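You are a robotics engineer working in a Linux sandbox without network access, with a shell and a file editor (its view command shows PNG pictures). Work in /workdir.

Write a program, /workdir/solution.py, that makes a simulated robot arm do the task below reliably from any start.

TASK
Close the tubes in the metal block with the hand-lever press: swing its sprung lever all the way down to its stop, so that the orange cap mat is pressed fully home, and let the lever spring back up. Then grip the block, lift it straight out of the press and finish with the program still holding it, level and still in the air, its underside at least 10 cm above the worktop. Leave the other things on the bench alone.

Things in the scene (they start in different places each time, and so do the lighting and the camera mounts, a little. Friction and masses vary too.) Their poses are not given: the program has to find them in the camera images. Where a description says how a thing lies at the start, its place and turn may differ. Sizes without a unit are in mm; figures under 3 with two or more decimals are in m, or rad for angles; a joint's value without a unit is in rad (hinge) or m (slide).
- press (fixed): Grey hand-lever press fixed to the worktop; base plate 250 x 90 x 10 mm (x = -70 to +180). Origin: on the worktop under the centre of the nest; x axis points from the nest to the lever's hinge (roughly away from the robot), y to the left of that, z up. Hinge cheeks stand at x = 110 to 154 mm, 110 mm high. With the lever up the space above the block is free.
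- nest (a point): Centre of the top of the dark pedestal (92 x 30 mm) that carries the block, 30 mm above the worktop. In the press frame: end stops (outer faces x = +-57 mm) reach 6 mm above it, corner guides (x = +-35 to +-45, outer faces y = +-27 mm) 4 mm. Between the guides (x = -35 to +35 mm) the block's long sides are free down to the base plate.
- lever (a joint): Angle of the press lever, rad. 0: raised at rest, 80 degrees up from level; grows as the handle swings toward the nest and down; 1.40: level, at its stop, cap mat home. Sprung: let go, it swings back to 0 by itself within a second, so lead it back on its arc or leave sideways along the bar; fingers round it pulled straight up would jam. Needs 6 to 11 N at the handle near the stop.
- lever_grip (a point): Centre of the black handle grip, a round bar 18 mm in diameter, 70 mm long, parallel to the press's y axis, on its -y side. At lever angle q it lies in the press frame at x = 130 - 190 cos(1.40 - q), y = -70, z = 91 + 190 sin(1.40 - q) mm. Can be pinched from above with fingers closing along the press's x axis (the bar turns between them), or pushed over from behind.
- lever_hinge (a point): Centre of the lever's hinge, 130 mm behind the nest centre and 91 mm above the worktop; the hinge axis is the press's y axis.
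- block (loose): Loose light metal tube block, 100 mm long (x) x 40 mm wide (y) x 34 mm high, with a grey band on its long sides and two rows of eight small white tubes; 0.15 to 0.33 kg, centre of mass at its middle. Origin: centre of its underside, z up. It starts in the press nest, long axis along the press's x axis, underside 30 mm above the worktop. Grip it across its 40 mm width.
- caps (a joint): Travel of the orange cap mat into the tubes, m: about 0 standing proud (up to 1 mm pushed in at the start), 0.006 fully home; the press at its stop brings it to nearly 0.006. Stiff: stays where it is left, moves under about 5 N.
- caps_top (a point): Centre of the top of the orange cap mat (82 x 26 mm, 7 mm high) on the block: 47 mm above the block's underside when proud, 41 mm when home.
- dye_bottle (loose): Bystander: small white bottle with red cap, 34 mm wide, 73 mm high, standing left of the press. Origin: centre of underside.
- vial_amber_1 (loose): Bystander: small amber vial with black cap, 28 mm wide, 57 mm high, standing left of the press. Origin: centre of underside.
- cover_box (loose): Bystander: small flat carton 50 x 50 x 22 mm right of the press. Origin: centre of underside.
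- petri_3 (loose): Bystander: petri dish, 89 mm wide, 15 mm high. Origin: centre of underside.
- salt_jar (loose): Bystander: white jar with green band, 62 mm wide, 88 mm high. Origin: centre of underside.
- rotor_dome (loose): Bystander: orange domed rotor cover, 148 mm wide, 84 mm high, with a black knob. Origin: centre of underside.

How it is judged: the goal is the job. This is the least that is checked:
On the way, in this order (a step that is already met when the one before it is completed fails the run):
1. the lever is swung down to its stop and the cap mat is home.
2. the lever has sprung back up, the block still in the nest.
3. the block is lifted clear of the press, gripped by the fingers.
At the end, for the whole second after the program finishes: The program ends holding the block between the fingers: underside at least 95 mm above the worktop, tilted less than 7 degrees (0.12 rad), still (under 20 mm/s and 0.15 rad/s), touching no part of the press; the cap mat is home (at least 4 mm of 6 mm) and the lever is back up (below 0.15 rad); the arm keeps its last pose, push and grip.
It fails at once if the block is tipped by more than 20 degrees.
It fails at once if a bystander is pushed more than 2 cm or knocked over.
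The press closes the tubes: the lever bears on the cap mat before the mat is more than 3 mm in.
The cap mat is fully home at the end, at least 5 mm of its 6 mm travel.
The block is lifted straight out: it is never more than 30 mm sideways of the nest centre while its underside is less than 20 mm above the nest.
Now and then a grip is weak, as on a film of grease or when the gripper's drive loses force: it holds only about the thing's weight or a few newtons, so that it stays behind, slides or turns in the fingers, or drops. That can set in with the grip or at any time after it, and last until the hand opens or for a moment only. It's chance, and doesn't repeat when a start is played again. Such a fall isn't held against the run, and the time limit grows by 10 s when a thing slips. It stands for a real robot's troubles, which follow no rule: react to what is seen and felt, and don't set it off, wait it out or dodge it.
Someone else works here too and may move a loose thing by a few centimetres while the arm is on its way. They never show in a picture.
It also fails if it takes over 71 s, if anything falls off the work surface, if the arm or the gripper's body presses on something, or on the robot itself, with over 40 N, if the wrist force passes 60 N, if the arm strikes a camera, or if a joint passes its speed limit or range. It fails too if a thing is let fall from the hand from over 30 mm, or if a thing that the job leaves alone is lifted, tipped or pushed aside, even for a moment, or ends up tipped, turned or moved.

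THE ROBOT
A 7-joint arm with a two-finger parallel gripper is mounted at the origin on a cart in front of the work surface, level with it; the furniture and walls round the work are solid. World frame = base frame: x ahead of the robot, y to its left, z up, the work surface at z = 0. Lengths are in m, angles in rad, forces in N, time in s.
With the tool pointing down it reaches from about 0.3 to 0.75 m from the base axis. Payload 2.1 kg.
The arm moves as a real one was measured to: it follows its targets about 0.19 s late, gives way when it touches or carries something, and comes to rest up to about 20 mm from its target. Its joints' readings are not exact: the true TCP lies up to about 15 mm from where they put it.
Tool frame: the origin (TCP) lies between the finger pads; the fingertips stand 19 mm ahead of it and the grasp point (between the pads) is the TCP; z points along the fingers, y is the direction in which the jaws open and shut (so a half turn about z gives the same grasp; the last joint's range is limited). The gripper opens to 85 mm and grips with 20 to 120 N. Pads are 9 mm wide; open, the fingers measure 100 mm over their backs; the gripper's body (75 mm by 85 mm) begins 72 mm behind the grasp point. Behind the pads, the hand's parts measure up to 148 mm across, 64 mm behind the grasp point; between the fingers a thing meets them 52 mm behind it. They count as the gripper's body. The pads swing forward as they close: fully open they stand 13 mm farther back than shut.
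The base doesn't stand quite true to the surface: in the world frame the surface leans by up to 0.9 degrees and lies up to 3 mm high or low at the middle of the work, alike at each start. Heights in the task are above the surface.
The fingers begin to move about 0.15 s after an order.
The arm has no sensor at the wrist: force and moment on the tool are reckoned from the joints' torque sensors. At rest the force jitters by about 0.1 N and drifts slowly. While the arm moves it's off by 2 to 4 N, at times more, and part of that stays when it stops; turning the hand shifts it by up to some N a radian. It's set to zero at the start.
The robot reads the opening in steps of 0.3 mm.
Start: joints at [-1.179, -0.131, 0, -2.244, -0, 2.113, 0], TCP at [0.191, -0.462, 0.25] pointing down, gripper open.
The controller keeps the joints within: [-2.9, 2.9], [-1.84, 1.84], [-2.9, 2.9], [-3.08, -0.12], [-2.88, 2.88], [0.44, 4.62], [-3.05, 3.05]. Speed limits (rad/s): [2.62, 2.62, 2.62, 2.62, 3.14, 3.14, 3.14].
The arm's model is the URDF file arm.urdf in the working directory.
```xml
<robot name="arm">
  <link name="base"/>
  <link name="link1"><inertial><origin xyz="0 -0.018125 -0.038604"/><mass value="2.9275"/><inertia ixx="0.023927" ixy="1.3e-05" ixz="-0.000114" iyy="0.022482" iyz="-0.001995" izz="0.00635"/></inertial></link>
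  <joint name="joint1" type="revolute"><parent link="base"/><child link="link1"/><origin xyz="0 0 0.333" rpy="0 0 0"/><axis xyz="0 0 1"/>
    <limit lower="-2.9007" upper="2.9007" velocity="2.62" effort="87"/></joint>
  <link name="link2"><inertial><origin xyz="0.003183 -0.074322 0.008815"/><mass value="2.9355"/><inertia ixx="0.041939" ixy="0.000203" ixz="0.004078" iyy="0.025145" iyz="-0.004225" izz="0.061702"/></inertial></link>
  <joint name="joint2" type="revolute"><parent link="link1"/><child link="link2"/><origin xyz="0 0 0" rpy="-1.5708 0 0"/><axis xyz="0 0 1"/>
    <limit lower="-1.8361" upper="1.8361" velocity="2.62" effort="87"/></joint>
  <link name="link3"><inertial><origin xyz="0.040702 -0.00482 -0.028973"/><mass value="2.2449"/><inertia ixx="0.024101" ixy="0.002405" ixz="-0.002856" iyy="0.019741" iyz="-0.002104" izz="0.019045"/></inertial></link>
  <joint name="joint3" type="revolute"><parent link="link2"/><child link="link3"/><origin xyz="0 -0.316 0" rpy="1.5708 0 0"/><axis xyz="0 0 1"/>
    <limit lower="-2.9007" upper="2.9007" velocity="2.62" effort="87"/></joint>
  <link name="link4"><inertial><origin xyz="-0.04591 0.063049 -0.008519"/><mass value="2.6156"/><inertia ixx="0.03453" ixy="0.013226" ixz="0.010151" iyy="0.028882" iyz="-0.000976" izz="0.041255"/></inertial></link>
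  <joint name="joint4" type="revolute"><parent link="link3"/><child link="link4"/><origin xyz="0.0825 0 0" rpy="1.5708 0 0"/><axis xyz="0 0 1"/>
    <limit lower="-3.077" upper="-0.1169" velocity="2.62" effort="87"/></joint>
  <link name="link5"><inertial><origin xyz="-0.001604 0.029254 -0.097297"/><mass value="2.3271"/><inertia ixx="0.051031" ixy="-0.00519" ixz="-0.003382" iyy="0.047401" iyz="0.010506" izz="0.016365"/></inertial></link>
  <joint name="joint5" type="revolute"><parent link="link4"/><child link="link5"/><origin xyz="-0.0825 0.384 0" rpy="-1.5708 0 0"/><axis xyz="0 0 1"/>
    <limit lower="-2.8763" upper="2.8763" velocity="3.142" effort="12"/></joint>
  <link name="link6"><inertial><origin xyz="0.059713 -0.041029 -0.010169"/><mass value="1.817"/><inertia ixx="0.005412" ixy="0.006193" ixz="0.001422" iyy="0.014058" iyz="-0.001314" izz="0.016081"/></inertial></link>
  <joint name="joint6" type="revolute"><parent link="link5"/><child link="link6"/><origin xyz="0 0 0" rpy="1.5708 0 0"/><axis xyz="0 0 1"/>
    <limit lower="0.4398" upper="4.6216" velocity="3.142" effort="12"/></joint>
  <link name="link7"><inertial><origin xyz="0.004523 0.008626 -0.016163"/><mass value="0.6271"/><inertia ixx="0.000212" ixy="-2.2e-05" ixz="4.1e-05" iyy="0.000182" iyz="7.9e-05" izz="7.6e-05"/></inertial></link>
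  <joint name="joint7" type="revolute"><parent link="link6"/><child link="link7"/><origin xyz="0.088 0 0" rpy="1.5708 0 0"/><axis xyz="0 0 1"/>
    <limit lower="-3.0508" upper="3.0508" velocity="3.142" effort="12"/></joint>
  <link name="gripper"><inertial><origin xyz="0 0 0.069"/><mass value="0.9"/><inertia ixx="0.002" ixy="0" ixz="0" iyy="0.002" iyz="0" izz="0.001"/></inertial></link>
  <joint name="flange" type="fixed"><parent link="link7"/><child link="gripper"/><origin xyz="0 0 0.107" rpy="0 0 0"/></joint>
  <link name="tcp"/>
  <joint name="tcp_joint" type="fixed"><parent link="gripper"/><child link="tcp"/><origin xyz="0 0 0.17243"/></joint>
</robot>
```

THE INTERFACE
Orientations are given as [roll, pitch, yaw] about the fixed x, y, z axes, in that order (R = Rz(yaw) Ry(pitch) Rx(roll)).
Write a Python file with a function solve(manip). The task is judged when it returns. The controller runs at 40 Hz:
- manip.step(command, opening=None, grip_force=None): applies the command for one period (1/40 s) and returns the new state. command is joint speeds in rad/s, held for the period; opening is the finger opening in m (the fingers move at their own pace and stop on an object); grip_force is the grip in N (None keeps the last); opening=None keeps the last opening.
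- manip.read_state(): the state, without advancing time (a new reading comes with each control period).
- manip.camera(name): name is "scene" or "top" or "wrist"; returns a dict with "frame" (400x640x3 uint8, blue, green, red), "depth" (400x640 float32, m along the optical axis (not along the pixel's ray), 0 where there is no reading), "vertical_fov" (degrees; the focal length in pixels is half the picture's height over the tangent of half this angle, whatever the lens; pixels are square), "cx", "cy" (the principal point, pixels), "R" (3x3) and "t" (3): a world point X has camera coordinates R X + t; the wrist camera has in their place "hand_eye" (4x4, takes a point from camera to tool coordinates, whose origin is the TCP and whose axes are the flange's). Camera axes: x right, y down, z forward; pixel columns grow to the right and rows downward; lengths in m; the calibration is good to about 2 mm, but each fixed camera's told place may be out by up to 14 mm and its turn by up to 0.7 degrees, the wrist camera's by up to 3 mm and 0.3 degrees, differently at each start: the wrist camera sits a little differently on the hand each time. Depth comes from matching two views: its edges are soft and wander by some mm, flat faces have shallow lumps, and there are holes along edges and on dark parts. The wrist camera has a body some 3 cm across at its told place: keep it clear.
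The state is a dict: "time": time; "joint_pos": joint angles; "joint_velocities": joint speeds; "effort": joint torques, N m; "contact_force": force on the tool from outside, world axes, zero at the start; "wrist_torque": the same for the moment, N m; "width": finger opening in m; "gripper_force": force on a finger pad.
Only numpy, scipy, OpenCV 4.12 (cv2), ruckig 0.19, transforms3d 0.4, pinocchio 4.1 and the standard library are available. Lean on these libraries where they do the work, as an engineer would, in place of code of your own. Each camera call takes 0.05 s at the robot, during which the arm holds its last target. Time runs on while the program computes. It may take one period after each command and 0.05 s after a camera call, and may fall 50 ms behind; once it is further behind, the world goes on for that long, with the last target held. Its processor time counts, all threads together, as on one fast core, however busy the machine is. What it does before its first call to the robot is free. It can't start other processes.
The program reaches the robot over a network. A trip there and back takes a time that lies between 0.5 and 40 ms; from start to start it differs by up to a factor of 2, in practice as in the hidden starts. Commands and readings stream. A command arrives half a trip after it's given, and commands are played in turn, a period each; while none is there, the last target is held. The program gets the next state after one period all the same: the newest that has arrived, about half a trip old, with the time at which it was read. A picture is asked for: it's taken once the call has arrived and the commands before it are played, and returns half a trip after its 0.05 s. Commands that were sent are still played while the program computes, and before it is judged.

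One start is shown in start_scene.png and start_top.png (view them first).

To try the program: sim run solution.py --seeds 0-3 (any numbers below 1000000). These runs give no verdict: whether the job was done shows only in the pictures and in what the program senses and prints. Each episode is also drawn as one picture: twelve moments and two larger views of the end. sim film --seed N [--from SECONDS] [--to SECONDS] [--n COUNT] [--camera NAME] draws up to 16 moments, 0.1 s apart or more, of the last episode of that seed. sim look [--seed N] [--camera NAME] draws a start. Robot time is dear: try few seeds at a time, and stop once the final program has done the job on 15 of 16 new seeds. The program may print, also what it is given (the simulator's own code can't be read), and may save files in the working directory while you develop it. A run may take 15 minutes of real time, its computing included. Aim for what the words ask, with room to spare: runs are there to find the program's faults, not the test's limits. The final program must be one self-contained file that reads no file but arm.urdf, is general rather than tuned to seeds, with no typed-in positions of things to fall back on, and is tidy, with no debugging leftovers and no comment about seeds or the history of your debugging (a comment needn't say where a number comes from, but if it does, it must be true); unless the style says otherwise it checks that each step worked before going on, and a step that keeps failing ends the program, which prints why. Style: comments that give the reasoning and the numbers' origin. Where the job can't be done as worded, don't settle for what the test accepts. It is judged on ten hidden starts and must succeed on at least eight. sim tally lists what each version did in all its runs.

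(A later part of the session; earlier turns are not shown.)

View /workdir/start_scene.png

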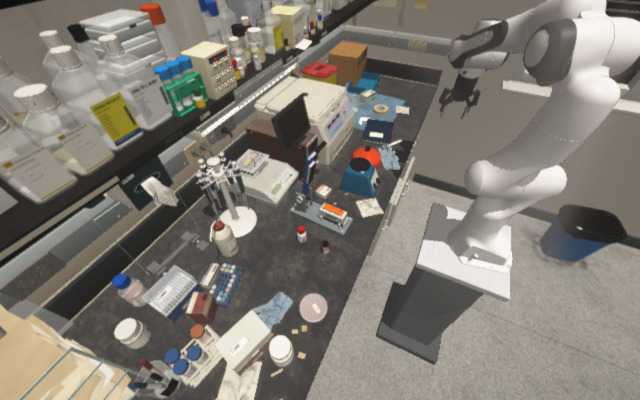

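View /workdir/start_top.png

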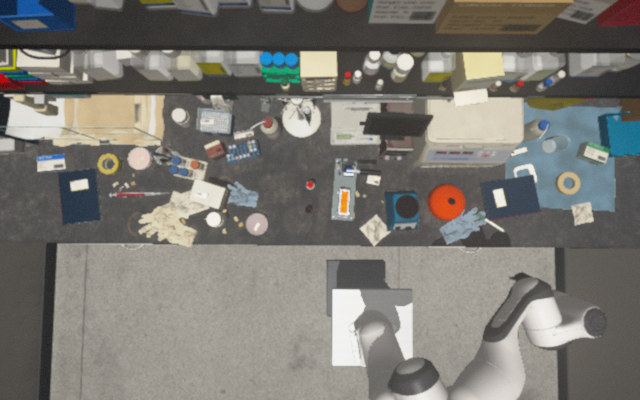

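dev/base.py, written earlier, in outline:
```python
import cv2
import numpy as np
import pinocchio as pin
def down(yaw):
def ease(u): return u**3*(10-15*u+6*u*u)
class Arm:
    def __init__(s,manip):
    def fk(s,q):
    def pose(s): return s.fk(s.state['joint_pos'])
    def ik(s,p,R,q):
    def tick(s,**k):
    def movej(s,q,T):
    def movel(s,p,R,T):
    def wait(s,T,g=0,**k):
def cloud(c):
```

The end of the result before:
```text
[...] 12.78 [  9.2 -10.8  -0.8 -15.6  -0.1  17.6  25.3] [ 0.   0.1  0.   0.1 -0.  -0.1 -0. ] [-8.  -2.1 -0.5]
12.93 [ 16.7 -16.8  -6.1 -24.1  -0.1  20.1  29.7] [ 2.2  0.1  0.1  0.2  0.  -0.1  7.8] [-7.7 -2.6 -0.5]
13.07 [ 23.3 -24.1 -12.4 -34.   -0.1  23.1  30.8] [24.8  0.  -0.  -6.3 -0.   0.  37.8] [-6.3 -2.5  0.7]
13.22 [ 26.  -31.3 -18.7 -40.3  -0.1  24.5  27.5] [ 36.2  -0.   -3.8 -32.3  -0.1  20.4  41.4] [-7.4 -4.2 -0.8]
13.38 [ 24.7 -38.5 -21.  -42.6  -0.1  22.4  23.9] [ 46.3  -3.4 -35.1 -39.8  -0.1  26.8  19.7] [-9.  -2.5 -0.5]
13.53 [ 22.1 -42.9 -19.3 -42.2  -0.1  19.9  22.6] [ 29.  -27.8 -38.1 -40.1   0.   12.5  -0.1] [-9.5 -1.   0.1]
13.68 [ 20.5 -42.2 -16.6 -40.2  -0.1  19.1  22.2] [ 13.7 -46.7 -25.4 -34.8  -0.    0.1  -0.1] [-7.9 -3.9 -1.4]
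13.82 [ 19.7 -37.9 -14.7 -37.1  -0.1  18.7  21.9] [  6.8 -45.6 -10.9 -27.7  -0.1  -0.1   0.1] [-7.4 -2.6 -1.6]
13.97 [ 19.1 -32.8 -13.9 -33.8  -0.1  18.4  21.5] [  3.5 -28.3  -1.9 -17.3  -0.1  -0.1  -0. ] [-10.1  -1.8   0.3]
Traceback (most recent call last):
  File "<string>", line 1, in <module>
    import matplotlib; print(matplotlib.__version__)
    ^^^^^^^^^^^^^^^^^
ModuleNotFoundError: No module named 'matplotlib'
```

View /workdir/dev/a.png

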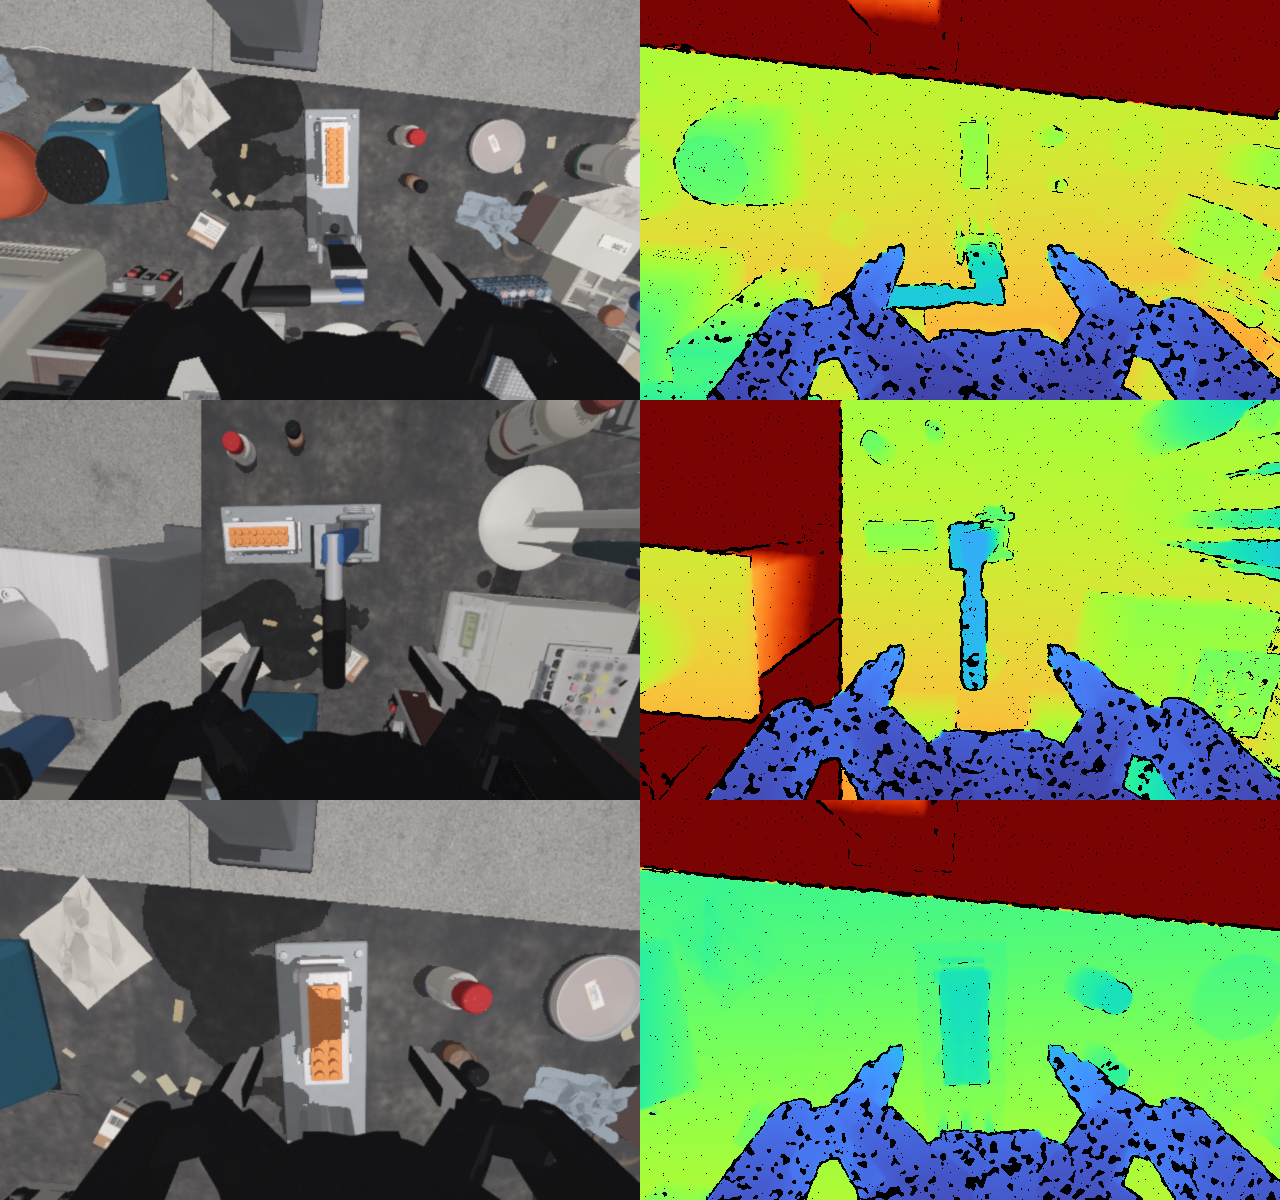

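```bash
cd /workdir; cat > dev/v2.py <<'E'
import sys; sys.path.insert(0,'dev')
from base import *
import pickle
np.set_printoptions(linewidth=200,suppress=True,precision=4)
log,pics=pickle.load(open('dev/log_26290.pkl','rb'))
class M:
    def read_state(s): return log[0][3]
a=Arm(M()); out=[]
for n,c,s in pics:
    if n!='wrist': continue
    T=a.fk(s['joint_pos']).homogeneous@c['hand_eye']; c['R']=T[:3,:3].T; c['t']=-c['R']@T[:3,3]
    W=cloud(c); ok=c['depth']>0
    hsv=cv2.cvtColor(c['frame'],cv2.COLOR_BGR2HSV); m=(cv2.inRange(hsv,(6,100,50),(28,255,255))>0)&ok&(np.linalg.norm(W-[.437,.227,.078],axis=2)<.065)
    P=W[m]; print('hsv',np.percentile(hsv[m],[2,50,98],axis=0).T)
    r=cv2.minAreaRect((P[:,:2]*1000).astype('f4')); print(r,P.mean(0),np.percentile(P[:,2],[5,25,50,75,95]))
    w,V=np.linalg.eigh(np.cov(P[:,:2].T)); yaw=np.arctan(V[1,1]/V[0,1]); print('yaw',yaw)
    L=(W-np.r_[np.array(r[0])/1000,0])@pin.rpy.rpyToMatrix(0,0,yaw)
    t=ok&(abs(L[...,2])<.02)&(abs(L[...,1])>.055)&(abs(L[...,1])<.15)&(abs(L[...,0]-.05)<.11); Q=L[t]
    for _ in range(4):
        A=np.c_[Q[:,:2],np.ones(len(Q))]; k=np.linalg.lstsq(A,Q[:,2],rcond=None)[0]; e=Q[:,2]-A@k; Q=Q[abs(e)<2.5*e.std()]
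    print('plane',k,e.std()); H=L[...,2]-L[...,:2]@k[:2]-k[2]
    print('mat',np.percentile(H[m],[5,25,50,75,95]))
    t=ok&(abs(L[...,1])>.03)&(abs(L[...,1])<.041)&(abs(L[...,0])<.05)&(H<.02); print('plate',np.median(H[t]))
    for y in np.arange(-.115,.03,.01):
        t=ok&(abs(L[...,1]-y)<.005)&(abs(L[...,0]-.098)<.02)&(abs(H-.28)<.02)
        if t.sum()>20: print('%.3f'%y,np.percentile(L[t][:,0],[2,50,98]),np.percentile(H[t],[10,50,90]),np.median(hsv[t],0))
    im=np.zeros((500,750,3),'u1'); ih=im.copy(); o=np.argsort(H[ok]); 
    for p,h,col in zip(L[ok][o],H[ok][o],c['frame'][ok][o]):
        u,v=int((p[0]+.075)*5000),int((.05-p[1])*5000)
        if 0<=u<750 and 0<=v<500 and h<.1: im[v:v+9,u:u+9]=col; ih[v:v+9,u:u+9]=np.clip((h-.06)/.022*255,0,255)
    out.append(np.hstack([im,cv2.applyColorMap(ih,cv2.COLORMAP_TURBO)]))
cv2.imwrite('dev/a.png',np.vstack(out))
cv2.imwrite('dev/b.png',cv2.resize(pics[3][1]['frame'][130:340,250:400],None,fx=4,fy=4,interpolation=2))
E
python3 dev/v2.py
```

View /workdir/dev/a.png

View /workdir/dev/b.png

```text
hsv [[ 12.  13.  14.]
 [108. 141. 154.]
 [204. 243. 250.]]
((449.8489685058594, 211.79017639160156), (81.04383087158203, 25.153392791748047), 8.391902923583984) [0.4486 0.2117 0.0834] [0.0792 0.0822 0.0836 0.0849 0.0864]
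yaw 0.1408109743622131
plane [ 0.022  -0.0184  0.0096] 0.0009396639317085522
mat [0.07   0.0727 0.0741 0.0753 0.0767]
plate 0.010298675351199882
-0.085 [0.0819 0.0904 0.1021] [0.2807 0.2874 0.2926] [140.  12.  42.]
-0.075 [0.0829 0.0873 0.0987] [0.281  0.2861 0.2882] [140.  16.  41.]
-0.065 [0.0838 0.0881 0.1015] [0.2797 0.2859 0.2881] [140.  15.  41.]
-0.055 [0.0833 0.088  0.1017] [0.28   0.286  0.2878] [140.  14.  42.]
-0.045 [0.0833 0.0876 0.0992] [0.2804 0.2859 0.2879] [140.  15.  42.]
-0.035 [0.0839 0.0884 0.099 ] [0.2796 0.285  0.2877] [135.  13.  49.]
-0.025 [0.0873 0.09   0.0985] [0.2781 0.2834 0.2852] [128.   5. 196.]
-0.015 [0.0801 0.0899 0.0975] [0.2619 0.2833 0.2852] [128.   5. 196.]
-0.005 [0.0798 0.0869 0.101 ] [0.2609 0.2771 0.2845] [114.  24. 167.]
0.005 [0.0798 0.087  0.1051] [0.2612 0.2806 0.285 ] [110.  98. 178.]
0.015 [0.079  0.0869 0.1081] [0.2602 0.2625 0.2815] [127.    5.  205.5]
hsv [[ 11.  13.  13.]
 [115. 153. 163.]
 [184. 223. 231.]]
((443.48724365234375, 207.31321716308594), (82.24834442138672, 25.45575714111328), 7.82075834274292) [0.4447 0.208  0.0816] [0.0782 0.0805 0.0817 0.083  0.0845]
yaw 0.13993849075800874
plane [ 0.0141 -0.0183  0.0077] 0.0009158236245430837
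mat [0.0705 0.0727 0.074  0.0752 0.0767]
plate 0.010580580037712315
-0.105 [0.0862 0.0918 0.1024] [0.265  0.2799 0.2831] [135.  22.  21.]
-0.095 [0.0859 0.0932 0.1018] [0.28   0.2865 0.288 ] [130.  13.  21.]
-0.085 [0.0861 0.0947 0.1023] [0.2814 0.2864 0.2877] [120.  13.  21.]
-0.075 [0.0863 0.0956 0.1028] [0.2784 0.286  0.2875] [135.  13.  21.]
-0.065 [0.0871 0.0943 0.1023] [0.2829 0.2869 0.2881] [120.  13.  21.]
-0.055 [0.0867 0.0951 0.1023] [0.2832 0.2868 0.2881] [135.  13.  25.]
-0.045 [0.0868 0.0939 0.1024] [0.282  0.2867 0.288 ] [135.  15.  35.]
-0.035 [0.087  0.0941 0.1021] [0.281  0.2859 0.2879] [135.  14.  36.]
-0.025 [0.0892 0.0942 0.0996] [0.2795 0.2843 0.2855] [128.   5. 176.]
-0.015 [0.0833 0.0936 0.0994] [0.2692 0.2841 0.2854] [128.   5. 176.]
-0.005 [0.0818 0.0925 0.1042] [0.261  0.2834 0.2853] [120.    7.  166.5]
0.005 [0.0815 0.0936 0.1058] [0.262  0.2836 0.2852] [110.  64. 167.]
0.015 [0.0824 0.0906 0.1042] [0.2607 0.2737 0.2846] [117.   9. 166.]
hsv [[ 11.  12.  13.]
 [119. 163. 172.]
 [146. 166. 245.]]
((445.8185119628906, 222.82833862304688), (83.89301300048828, 25.99315643310547), 8.20565414428711) [0.4421 0.2222 0.0844] [0.0811 0.083  0.0843 0.086  0.0876]
yaw 0.15140452932646792
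plane [ 0.0211 -0.0103  0.0105] 0.0006769695041495248
mat [0.0709 0.0726 0.0738 0.0756 0.0769]
plate 0.01032945995695192
```

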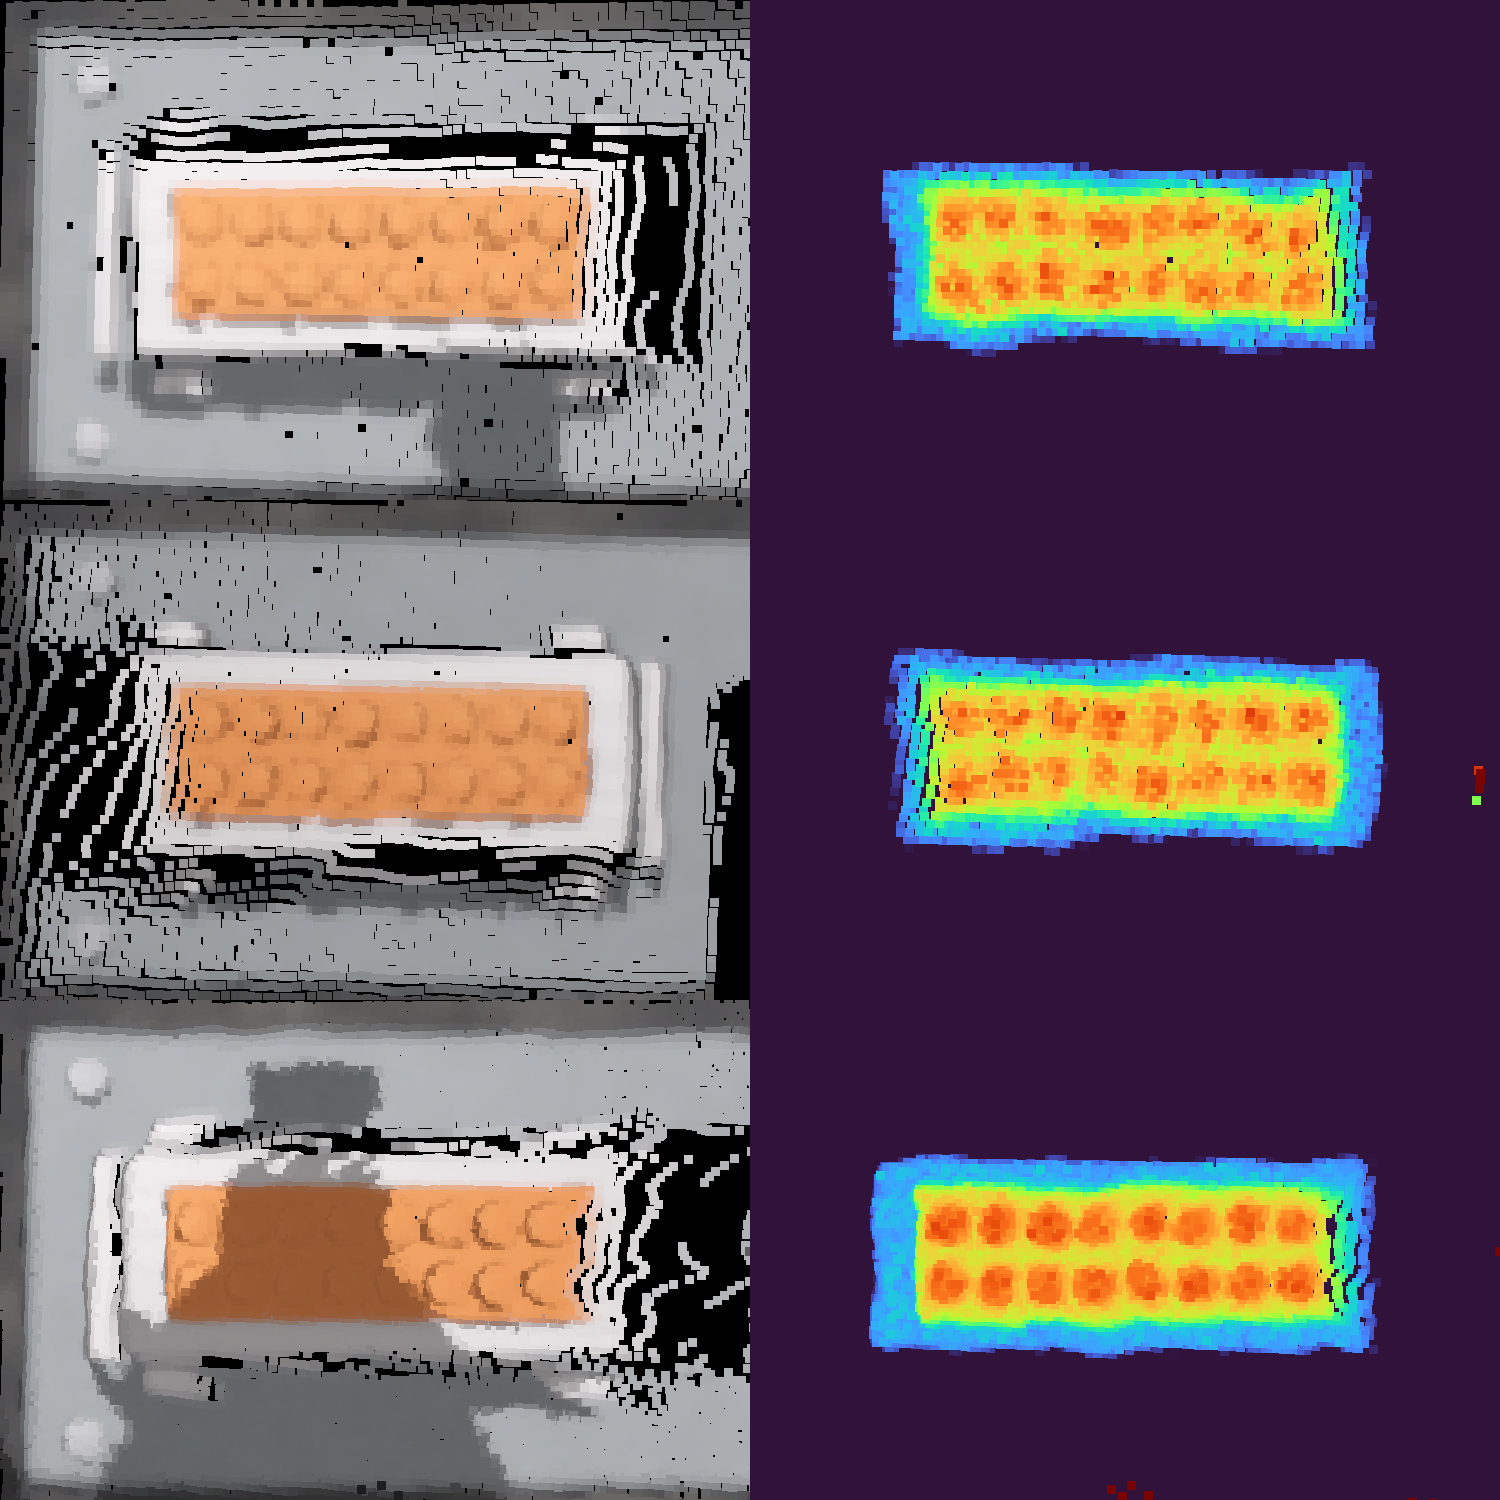

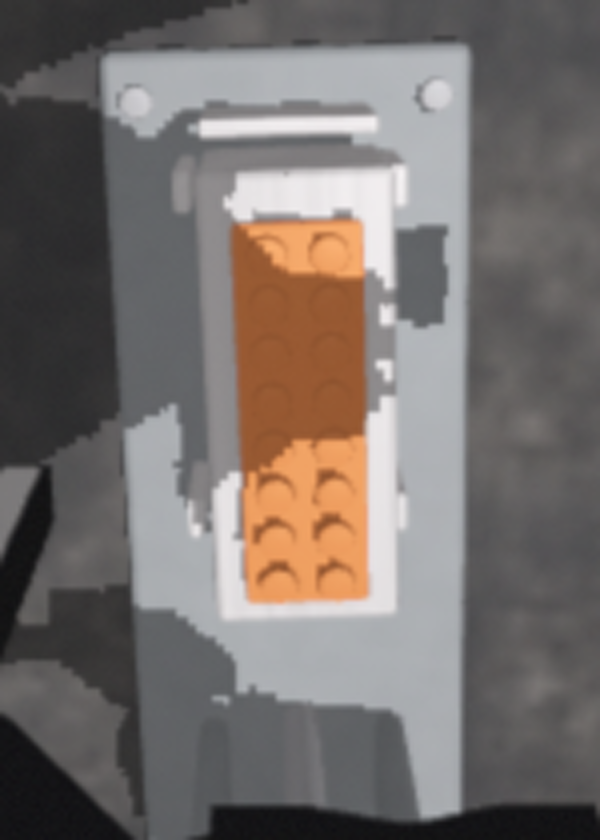

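```bash
cd /workdir; cat > solution.py <<'E'
"""Close the tubes with the hand-lever press, then lift the block out and hold it.

1. The top camera finds the orange cap mat, which places the press roughly.
2. From above the handle the wrist camera measures the press. The fingers pinch the
   handle, swing it to its stop, lead it back and let go. The mat's height is checked.
3. The wrist camera guides the fingers onto the block and watches it during the lift.

The joint readings misplace the hand by up to 15 mm, differently from pose to pose, so each
thing is measured from just above where it is gripped: there the error cancels. A thing
that slips is taken back to where it rests, let go and gripped afresh.

Units: m, rad, N, s. "Given" marks numbers from the task description, "measured" those
from trial runs; the rest are choices, with their reasons.
"""
from collections import namedtuple

import cv2
import numpy as np
import pinocchio as pin

# Robot (given).
DT = 1 / 40
LAG = 0.19                  # the arm follows its targets this late
FINGERTIP = 0.019           # the pads reach this far ahead of the TCP

# Press and block (given). The press frame's origin is on the worktop under the nest.
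HINGE_X, HINGE_Z = 0.130, 0.091
LEVER_LENGTH, LEVER_STOP = 0.190, 1.40
BAR_Y, BAR_RADIUS = -0.070, 0.009
PLATE_TOP, NEST_TOP = 0.010, 0.030
BLOCK_WIDTH = 0.040
MAT_LENGTH, MAT_WIDTH = 0.082, 0.026
# The mat's top is 41 mm above the block's underside when home (given). That is the top of
# its studs: the median of what the camera sees lies 2.5 mm lower (measured).
MAT_HOME = 0.041 - 0.0025

# Tracking.
STICTION = np.array([10, 8, 0, 12, 0, 20, 16]) * 1e-3   # joints stop this short (measured)
KI = 6.0                    # crossover, rad/s: 55 degrees of phase margin at 0.1 s delay
KP = KI * LAG               # the controller's zero cancels the arm's lag
MAX_TRIM = 0.07             # twice the largest correction needed in free air (measured)
MAX_JOINT_SPEED = 1.9       # under three quarters of the lowest limit
BUMP_FORCE = 15.0           # well over the 2 to 4 N error in motion, well under the 40 N limit

# Lever.
LOOK_HEIGHT = 0.070         # TCP over the bar: the tips clear it by 40 mm
BAR_OPENING = 0.060         # 21 mm to spare on either side of the bar
BAR_GRIP = 50.0             # carries the push by friction, yet lets the bar turn
BAR_SEAT = 0.006            # the bar starts this far ahead of the TCP, as it rolls inwards
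STOP_FORCE = 20.0           # 11 N needed at most + 4 N reading error + the bar's friction

# Block.
BLOCK_OPENING = 0.058       # 9 mm to spare a side, and the fingers stay over the base plate
BLOCK_GRIP = 70.0           # the narrow pads need a firm grip to keep the block from turning
GRIP_HEIGHT = 0.017         # the block's centre of mass, so its weight doesn't turn it
END_HEIGHT = 0.120          # of the underside: the 100 mm asked for and a margin

ATTEMPTS = 3                # per step; that many of each still fit in the time limit

Mat = namedtuple("Mat", "centre axis")


class Failure(Exception):
    """A step that can't be done; the message says why."""


# ------------------------------------------------------------------------------ geometry

def frame(origin, x_axis, z_axis=(0.0, 0.0, 1.0)):
    """The pose with this z axis whose x axis is as near to x_axis as can be."""
    z = np.array(z_axis) / np.linalg.norm(z_axis)
    y = np.cross(z, x_axis)
    y /= np.linalg.norm(y)
    return pin.SE3(np.column_stack([np.cross(y, z), y, z]), np.array(origin, float))


def local(pose, points):
    """World points in the coordinates of a pose."""
    return (points - pose.translation) @ pose.rotation


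def hand_at(base, point, yaw=0.0):
    """The tool pointing down at a point of the frame `base`; at yaw 0 the jaws run along y."""
    return base * pin.SE3(pin.rpy.rpyToMatrix(np.pi, 0.0, yaw), np.array(point, float))


def raised(pose, height):
    return pin.SE3(pose.rotation, pose.translation + [0.0, 0.0, height])


def bar_centre(angle):
    """Centre of the handle in the press frame at a lever angle."""
    rise = LEVER_STOP - angle
    return np.array([HINGE_X - LEVER_LENGTH * np.cos(rise), BAR_Y,
                     HINGE_Z + LEVER_LENGTH * np.sin(rise)])


def hand_on_bar(press, angle, above):
    """The tool `above` the handle, jaws across it and the camera over the lever's arm."""
    return hand_at(press, bar_centre(angle) + [0.0, 0.0, above], -np.pi / 2)


# -------------------------------------------------------------------------------- motion

class Arm:
    """Smooth moves for a soft, sticky arm.

    The target sent is the wanted joint angles plus a lead against friction plus a PI trim.
    While the hand is tied to something fixed, moves are made `soft`: the trim is frozen, so
    the arm gives way to small errors of geometry instead of fighting them.
    """

    def __init__(self, manip):
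        self.model = pin.buildModelFromUrdf("arm.urdf")
        self.data = self.model.createData()
        self.tcp = self.model.getFrameId("tcp")
        self.manip = manip
        self.state = manip.read_state()
        self.wanted = np.array(self.state["joint_pos"])
        self.expected = self.wanted.copy()      # `wanted`, delayed by the arm's lag
        self.sent = self.wanted.copy()
        self.lead, self.trim, self.error = np.zeros((3, 7))
        self.opening = self.grip_force = None

    @property
    def width(self):
        return self.state["width"]

    @property
    def force(self):
        return np.array(self.state["contact_force"])

    @property
    def pose(self):
        return self.forward(self.state["joint_pos"])

    def forward(self, joints):
        pin.framesForwardKinematics(self.model, self.data, np.asarray(joints))
        return self.data.oMf[self.tcp].copy()

    def inverse(self, goal):
        """Joint angles for a pose, by Newton steps. Joint 3 stays put: the elbow stays up."""
        joints = self.wanted.copy()
        for _ in range(100):
            now = self.forward(joints)
            miss = np.r_[goal.translation - now.translation,
                         pin.log3(goal.rotation @ now.rotation.T)]
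            if np.abs(miss).max() < 1e-5:
                return joints
            jacobian = pin.computeFrameJacobian(self.model, self.data, joints, self.tcp,
                                                pin.LOCAL_WORLD_ALIGNED).copy()
            jacobian[:, 2] = 0.0
            step = np.linalg.lstsq(jacobian, miss, rcond=1e-3)[0]
            joints = np.clip(joints + step / max(1.0, np.abs(step).max() / 0.3),
                             self.model.lowerPositionLimit + 0.1,
                             self.model.upperPositionLimit - 0.1)
        raise Failure(f"the hand can't reach {goal.translation.round(3)}")

    def tick(self, joints, soft):
        """One control period."""
        # The lead flips within the first few mrad after a joint reverses.
        self.lead = np.clip(self.lead + 3.0 * (joints - self.wanted), -STICTION, STICTION)
        self.wanted = joints
        speed = np.clip((joints + self.lead + self.trim - self.sent) / DT,
                        -MAX_JOINT_SPEED, MAX_JOINT_SPEED)
        self.sent = self.sent + speed * DT
        before = self.state["time"]
        self.state = self.manip.step(speed, self.opening, self.grip_force)
        elapsed = self.state["time"] - before   # more than a period after a picture
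        self.expected = joints + (self.expected - joints) * np.exp(-elapsed / LAG)
        error = self.expected - self.state["joint_pos"]
        if not soft:
            self.trim = np.clip(self.trim + KP * (error - self.error) + KI * DT * error,
                                -MAX_TRIM, MAX_TRIM)
        self.error = error

    def run(self, joints_at, duration, until=None, soft=False):
        """Play joints_at(0..1) with minimum-jerk timing. True if `until` cut it short."""
        for u in np.linspace(0.0, 1.0, round(duration / DT) + 1)[1:]:
            self.tick(joints_at(u ** 3 * (10 - 15 * u + 6 * u ** 2)), soft)
            if until is not None and until():
                return True
        return False

    def follow(self, pose_at, duration, until=None, soft=False):
        return self.run(lambda s: self.inverse(pose_at(s)), duration, until, soft)

    def move(self, goal, duration, until=None, soft=False):
        """Move the TCP in a straight line."""
        start = self.forward(self.wanted)
        turn = pin.log3(start.rotation.T @ goal.rotation)
        shift = goal.translation - start.translation
        return self.follow(lambda s: pin.SE3(start.rotation @ pin.exp3(s * turn),
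                                             start.translation + s * shift),
                           duration, until, soft)

    def swing_to(self, goal):
        """Move in joint space, at 0.7 rad/s on average (1.3 rad/s at the peak)."""
        start, change = self.wanted, self.inverse(goal) - self.wanted
        self.run(lambda s: start + s * change, max(1.0, np.abs(change).max() / 0.7))
        self.settle()

    def hold(self, duration, until=None, soft=True):
        return self.run(lambda s: self.wanted, duration, until, soft)

    def settle(self, until=lambda: False):
        """Let the trim work until the TCP rests within 1 mm of its goal, 1.2 s at most."""
        goal = self.forward(self.wanted).translation

        def done():
            return until() or (np.linalg.norm(self.pose.translation - goal) < 0.001
                               and np.abs(self.state["joint_velocities"]).max() < 0.02)
        self.hold(1.2, done, soft=False)

    def approach(self, goal, duration):
        """Move and settle where no contact is due. On a bump, go back and return False."""
        start, tare = self.forward(self.wanted), self.force

        def bumped():
            return np.linalg.norm(self.force - tare) > BUMP_FORCE
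        if not self.move(goal, duration, bumped):
            self.settle(bumped)
        if not bumped():
            return True
        self.move(start, 1.0, soft=True)
        return False

    def fingers(self, opening, grip_force=None):
        """Order an opening and wait until the fingers have stood still for 0.1 s."""
        self.opening, self.grip_force = opening, grip_force
        self.hold(0.3)                          # they start 0.15 s late, plus the network
        for _ in range(15):
            before = self.width
            self.hold(0.1)
            if abs(self.width - before) < 0.0005:
                break

    def holds(self, width):
        """Whether the fingers stand on something of about this width."""
        return abs(self.width - width) < 0.004

    def look(self):
        picture = self.manip.camera("wrist")
        hand = self.forward(self.manip.read_state()["joint_pos"])
        return View(picture, hand.homogeneous @ picture["hand_eye"], hand)

    def say(self, text):
        print(f"{self.state['time']:5.1f} s  {text}")


class Watch:
    """A stop condition for moves: the fingers have lost their thing, or it is seen to slip.

    The force reading is too rough in motion to show a slip. A picture holds the arm up for
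    0.05 s, so one is taken only every eighth period.
    """

    def __init__(self, arm, width, slipped):
        self.arm, self.width, self.slipped = arm, width, slipped
        self.ticks = 0

    def __call__(self):
        self.ticks += 1
        return (not self.arm.holds(self.width)
                or (self.ticks % 8 == 0 and self.slipped(self.arm.look())))


# -------------------------------------------------------------------------------- vision

class View:
    """A picture with a world point for each pixel, and the hand's pose when it was taken."""

    def __init__(self, picture, camera_to_world, hand=None):
        depth = picture["depth"]
        rows, columns = depth.shape
        focal = rows / 2 / np.tan(np.radians(picture["vertical_fov"]) / 2)
        right = np.float32((np.arange(columns) - picture["cx"]) / focal)
        down = np.float32((np.arange(rows) - picture["cy"]) / focal)
        self.points = cv2.transform(cv2.merge([depth * right, depth * down[:, None], depth]),
                                    camera_to_world[:3])
        self.valid = depth > 0
        # The mat's hue is 11 to 14 of 180 (measured) and drifts to yellow when overexposed.
        self.orange = cv2.inRange(cv2.cvtColor(picture["frame"], cv2.COLOR_BGR2HSV),
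                                  (6, 85, 50), (30, 255, 255))
        self.hand = hand

    def inside(self, pose, low, high, only_orange=False):
        """The points in a box, both in the coordinates of `pose`."""
        points = cv2.transform(self.points, pose.inverse().homogeneous[:3])
        chosen = cv2.inRange(points, tuple(map(float, low)), tuple(map(float, high)))
        if only_orange:
            chosen &= self.orange
        return points[(chosen > 0) & self.valid].astype(float)


def long_axis(points):
    return np.linalg.eigh(np.cov(points.T))[1][:, -1]


def extent(points):
    """Lowest and highest coordinates, without the strays at depth edges."""
    return np.percentile(points, [1, 99], axis=0)


def find_mat(view):
    """The orange patch most like the mat in size (the rotor cover is orange too)."""
    count, labels, stats, _ = cv2.connectedComponentsWithStats(view.orange)
    best, least_misfit = None, 0.035
    for label in range(1, count):
        column, row, columns, rows, area = stats[label]
        if area < 50:                           # the mat fills some 150 pixels of the top view
            continue
        box = np.s_[row:row + rows, column:column + columns]
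        points = view.points[box][(labels[box] == label) & view.valid[box]].astype(float)
        if len(points) < 30 or not 0.015 < np.median(points[:, 2]) < 0.12:
            continue                            # flat on the bench, or up on a shelf
        axis = long_axis(points)
        axis *= np.copysign(1.0, axis[0])       # away from the robot, as the press's x axis
        if abs(axis[2]) > 0.5:
            continue
        pose = frame(points.mean(axis=0), axis)
        points = local(pose, points)
        low, high = extent(points)
        length, width, _ = high - low
        misfit = abs(length - MAT_LENGTH) + 2 * abs(width - MAT_WIDTH)
        if misfit < least_misfit:
            # From close up the hand hides the far end: then the near end places the mat.
            centre = np.array([low[0] + max(length, 0.98 * MAT_LENGTH) / 2,
                               low[1] + width / 2, np.median(points[:, 2])])
            best, least_misfit = Mat(pose.act(centre), axis), misfit
    if best is None:
        raise Failure("no upright block with an orange cap mat is in sight")
    return best


def worktop_under(view, mat):
    """The frame on the worktop under the mat, from a plane fitted beside the base plate."""
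    guess = frame([*mat.centre[:2], 0.0], mat.axis)
    points = view.inside(guess, (-0.07, -0.15, -0.035), (0.15, 0.15, 0.035))[::7]
    points = points[np.abs(points[:, 1]) > 0.055]
    if len(points) < 100:
        raise Failure("the worktop round the press is not in sight")
    design = np.column_stack([points[:, :2], np.ones(len(points))])
    plane = np.array([0.0, 0.0, np.median(points[:, 2])])
    for band in (0.008, 0.004, 0.002, 0.002):   # down to twice the depth noise (measured)
        near = np.abs(points[:, 2] - design @ plane) < band
        plane = np.linalg.lstsq(design[near], points[near, 2], rcond=None)[0]
    worktop = guess * frame([0, 0, plane[2]], [1, 0, 0], [-plane[0], -plane[1], 1])
    return worktop * pin.SE3(np.eye(3), local(worktop, mat.centre) * [1, 1, 0])


def survey_press(view):
    """The press frame, and how far the mat stands proud. Checks that the lever is up.

    The block has some play in the nest, so the bar itself fixes the frame's turn and its
    place along x, which shape the arc.
    """
    mat = find_mat(view)
    rough = worktop_under(view, mat)
    rest = bar_centre(0.0)
    bar = view.inside(rough, rest - [0.03, 0.05, 0.003], rest + [0.03, 0.04, 0.02])
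    if len(bar) < 200:                          # of some 2000 pixels
        raise Failure("the lever's handle is not up where the block's place says it should be")
    along = long_axis(bar[:, :2])
    along *= np.copysign(1.0, along[1])
    turned = frame([0, 0, 0], [along[1], -along[0], 0])
    shift = extent(local(turned, bar))[:, 0].mean() - rest[0]
    if abs(shift) > 0.015 or abs(along[0]) > 0.15:
        raise Failure("the lever is not fully up, or the block is not in the nest")
    press = rough * turned * pin.SE3(np.eye(3), np.array([shift, 0.0, 0.0]))
    return press, local(rough, mat.centre)[2] - NEST_TOP - MAT_HOME


def bar_in_hand(view):
    """How far the held bar's axis lies ahead of the TCP, from its top beside the fingers."""
    top = view.inside(view.hand, (-0.034, -0.02, -0.06), (-0.020, 0.02, 0.04))
    if len(top) < 30:
        return None
    return np.percentile(top[:, 2], 25) + BAR_RADIUS


def mat_in_hand(view):
    """Depth ahead of the TCP and slope of the held block's mat; None if it isn't there."""
    points = view.inside(view.hand, (-0.035, -0.01, -0.06), (0.025, 0.01, 0.04), True)
    if len(points) < 300:                       # of some 5000 pixels
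        return None
    slope, depth = np.polyfit(points[:, 0], points[:, 2], 1)
    return np.array([depth, slope])


# --------------------------------------------------------------------------------- lever

def swing_down(arm, press):
    """Swing the pinched handle to its stop. True if the stop was both felt and seen."""
    tare = arm.force

    def sliding_out(view):                      # the pads end 19 mm behind the TCP
        seat = bar_in_hand(view)
        return seat is None or seat < -0.016
    slipping = Watch(arm, 2 * BAR_RADIUS, sliding_out)

    def push():
        return (arm.force - tare)[2]

    def stop():
        return push() > STOP_FORCE or np.linalg.norm(arm.force - tare) > 35.0 or slipping()
    if not arm.follow(lambda s: hand_on_bar(press, s * LEVER_STOP, BAR_SEAT), 3.0, stop, True):
        # The arm gives way and the bar rolls up the pads, so the target has to go on.
        arm.move(hand_on_bar(press, LEVER_STOP, -0.055), 2.0, stop, soft=True)
    arm.hold(0.5)                               # the arm catches up and the mat seats
    view = arm.look()
    seat = bar_in_hand(view)
    if seat is None:
        return False
    short = local(press, view.hand.translation)[2] - seat - HINGE_Z
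    arm.say(f"handle {short * 1e3:+.1f} mm from level under {push():.1f} N")
    return push() > 0.8 * STOP_FORCE and abs(short) < 0.010


def lead_back(arm, press):
    """Let the spring raise the lever, the hand going with it on its arc, and let go."""
    def retrace(until):
        view = arm.look()
        seat = bar_in_hand(view)
        if seat is None:
            # The lever has got away and is up. Rising here keeps clear of the handle.
            arm.fingers(BAR_OPENING)
            top = hand_on_bar(press, 0.0, LOOK_HEIGHT).translation[2]
            return arm.move(raised(view.hand, top - view.hand.translation[2]), 1.5)
        x, _, z = local(press, view.hand.translation)
        angle = LEVER_STOP - max(0.0, np.arctan2(z - seat - HINGE_Z, HINGE_X - x))
        # Ease the push off, then stop 0.04 rad short, so as not to pull on the upper stop.
        return (arm.move(hand_on_bar(press, angle, seat), 0.5, until, soft=True)
                or arm.follow(lambda s: hand_on_bar(press, angle + s * (0.04 - angle), seat),
                              2.5, until, soft=True))

    def left_pads():
        return not arm.holds(2 * BAR_RADIUS)
    if left_pads() or retrace(left_pads):
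        # The spring has driven the bar past the pads. Free it to ride loosely in the hand.
        arm.say("the handle has left the pads")
        arm.fingers(0.035)
        retrace(None)
    arm.hold(0.2)
    arm.fingers(BAR_OPENING)


def close_tubes(arm, press):
    """Work the press until the mat is home. Returns the press frame, the hand above it."""
    arm.opening = BAR_OPENING
    arm.swing_to(hand_on_bar(press, 0.0, LOOK_HEIGHT))
    press, proud = survey_press(arm.look())
    arm.say(f"press found, mat {proud * 1e3:.1f} mm proud")
    for _ in range(ATTEMPTS):
        trouble = "the fingers missed the handle"
        if arm.approach(hand_on_bar(press, 0.0, BAR_SEAT), 1.2):
            arm.fingers(0.0, BAR_GRIP)
            if arm.holds(2 * BAR_RADIUS):
                trouble = None if swing_down(arm, press) else "the lever didn't reach its stop"
                lead_back(arm, press)
            else:
                arm.fingers(BAR_OPENING)
        if not arm.approach(hand_on_bar(press, 0.0, LOOK_HEIGHT), 1.0):
            raise Failure("the hand is caught on the handle")
        press, proud = survey_press(arm.look())
        arm.say(f"lever up, mat {proud * 1e3:.1f} mm proud")
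        if trouble is None:
            if proud < 0.001:
                return press
            trouble = "the mat is not home"
        arm.say(trouble)
    raise Failure(f"{trouble} in the last of {ATTEMPTS} tries")


# --------------------------------------------------------------------------------- block

def sight_block(arm):
    """The hand's pose to grip the block as it lies, and to hold it level at the end."""
    view = arm.look()
    mat = find_mat(view)
    worktop = worktop_under(view, mat)
    # A block that fell back may lie with one end on a stop, so the hand follows its pitch.
    top = frame(mat.centre, mat.axis, np.cross(mat.axis, worktop.rotation[:, 1]))
    underside = local(worktop, mat.centre)[2] - MAT_HOME
    height = max(GRIP_HEIGHT, PLATE_TOP + FINGERTIP + 0.004 - underside)   # tips off the plate
    return (hand_at(top, [0, 0, height - MAT_HOME]),
            hand_at(worktop, [0, 0, END_HEIGHT + height]))


def reach_block(arm):
    """Bring the fingers round the block, looking again at each stop. None if that fails."""
    grip, end = sight_block(arm)
    clear = 0.055                               # the tips are then 12 mm above the mat
    height = clear
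    for _ in range(6):
        goal = raised(grip, height)
        distance = np.linalg.norm(goal.translation - arm.pose.translation)
        if not arm.approach(goal, 0.4 + distance / 0.08):
            return None
        grip, end = sight_block(arm)
        miss = np.abs(local(raised(grip, height), arm.pose.translation))
        if height == 0 and np.all(miss < [0.003, 0.002, 0.004]):
            return end
        # Go down, or stay down, only while the gap beside the block covers the error.
        if miss[:2].max() < 0.005:
            height = 0
        elif height == 0 and miss[:2].max() > 0.008:
            height = clear
            arm.move(raised(arm.pose, clear), 0.8)
    return None


def lift_block(arm, end):
    """Lift the gripped block straight up. If it slips, set it down and return False."""
    start, seat = arm.pose, mat_in_hand(arm.look())
    if seat is None or not arm.holds(BLOCK_WIDTH):
        return False

    def slipped(view):                          # by 2.5 mm or 3 degrees
        now = mat_in_hand(view)
        return now is None or bool(np.any(np.abs(now - seat) > [0.0025, 0.05]))
    slipping = Watch(arm, BLOCK_WIDTH, slipped)
    # Slowly until clear of the 6 mm stops, then on up, levelling the block on the way.
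    if not (arm.move(raised(start, 0.015), 0.6, slipping)
            or arm.move(end, 1.4, slipping)
            or arm.hold(0.4, slipping, soft=False)
            or arm.hold(0.2, slipping)
            or slipped(arm.look())):
        return True

    arm.say("the block slips")
    now, tare = mat_in_hand(arm.look()), arm.force

    def landed_or_lost():
        return (arm.force - tare)[2] > 10.0 or arm.width < BLOCK_WIDTH - 0.004
    if now is not None and not landed_or_lost():
        # It hangs lower in the fingers now, so it lands with the hand that much higher.
        if not arm.move(raised(start, now[0] - seat[0]), 1.0, landed_or_lost):
            arm.hold(0.3, landed_or_lost)
    return False


def take_block(arm, press):
    """Grip the block and end up holding it level above the press."""
    # Cross over at the present height, above the lever, then go down in front of it to where
    # the camera sees the whole mat and the tips are still 60 mm above it.
    height = local(press, arm.pose.translation)[2]
    lookout = hand_at(press, [-0.01, 0, 0.15])
    arm.opening = BLOCK_OPENING
    arm.move(hand_at(press, [-0.02, 0, height]), 2.0)
    for _ in range(ATTEMPTS):
        if not arm.approach(lookout, 1.4):
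            raise Failure("the way to the block is obstructed")
        end = reach_block(arm)
        if end is None:
            trouble = "the fingers couldn't be placed round the block"
        else:
            arm.fingers(0.0, BLOCK_GRIP)
            if lift_block(arm, end):
                underside = END_HEIGHT + (arm.pose.translation - end.translation)[2]
                if underside < 0.105:
                    raise Failure("the arm didn't lift the block high enough")
                arm.say(f"holding the block {underside * 1e3:.0f} mm above the worktop")
                return
            trouble = "the grip on the block didn't hold"
            arm.fingers(BLOCK_OPENING)
        arm.say(trouble)
    raise Failure(f"{trouble} in the last of {ATTEMPTS} tries")


def solve(manip):
    cv2.setNumThreads(1)                        # the time of all threads is counted
    arm = Arm(manip)
    try:
        picture = manip.camera("top")
        to_world = pin.SE3(np.array(picture["R"]), np.array(picture["t"])).inverse()
        mat = find_mat(View(picture, to_world.homogeneous))
        press = close_tubes(arm, frame([*mat.centre[:2], 0.0], mat.axis))
        take_block(arm, press)
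    except Failure as failure:
        arm.say(f"giving up: {failure}")
E
cat > dev/t1.py <<'E'
import sys,glob,pickle,time; sys.path.insert(0,'.')
from solution import *
np.set_printoptions(linewidth=200,suppress=True,precision=4); cv2.setNumThreads(1)
for f in glob.glob('dev/p0*'):
    p=pickle.load(open(f,'rb'))['top']; t=time.time()
    print(find_mat(View(p,pin.SE3(p['R'],p['t']).inverse().homogeneous)),time.time()-t)
log,pics=pickle.load(open('dev/log_26290.pkl','rb'))
class M:
    def read_state(s): return pics[i][2]
    def camera(s,n): return pics[i][1]
for i in (1,2):
    a=Arm(M()); t=time.time(); p,pr=survey_press(a.look()); print(p.translation,pin.rpy.matrixToRpy(p.rotation),pr,time.time()-t)
i=3;a=Arm(M());t=time.time(); print(*sight_block(a),time.time()-t)
E
python3 dev/t1.py
```

```text
Mat(centre=array([0.4393, 0.228 , 0.0773]), axis=array([ 0.9787,  0.1241, -0.1632])) 0.015554428100585938
Mat(centre=array([0.4523, 0.1578, 0.0739]), axis=array([ 0.9726, -0.2304, -0.0313])) 0.0070972442626953125
Mat(centre=array([0.4499, 0.21  , 0.0773]), axis=array([ 0.9626,  0.25  , -0.1044])) 0.004483938217163086
Mat(centre=array([0.5094, 0.1173, 0.0719]), axis=array([0.9933, 0.1046, 0.0489])) 0.004761457443237305
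[0.4507 0.2106 0.0096] [-0.0181 -0.0221  0.1262] 0.005420171887204846 0.01234889030456543
[0.4449 0.2061 0.0077] [-0.0178 -0.0142  0.1291] 0.0053915867480136895 0.009711742401123047
  R =
   0.988379    0.150494   0.0213909
   0.150676   -0.988557 -0.00716077
  0.0200685   0.0103007   -0.999746
  p =  0.445121  0.222528 0.0627413
   R =
   0.988324    0.150698   0.0224869
   0.150888   -0.988526 -0.00699344
   0.021175   0.0103048   -0.999723
  p = 0.443238 0.223125 0.147499
 0.010902643203735352
```

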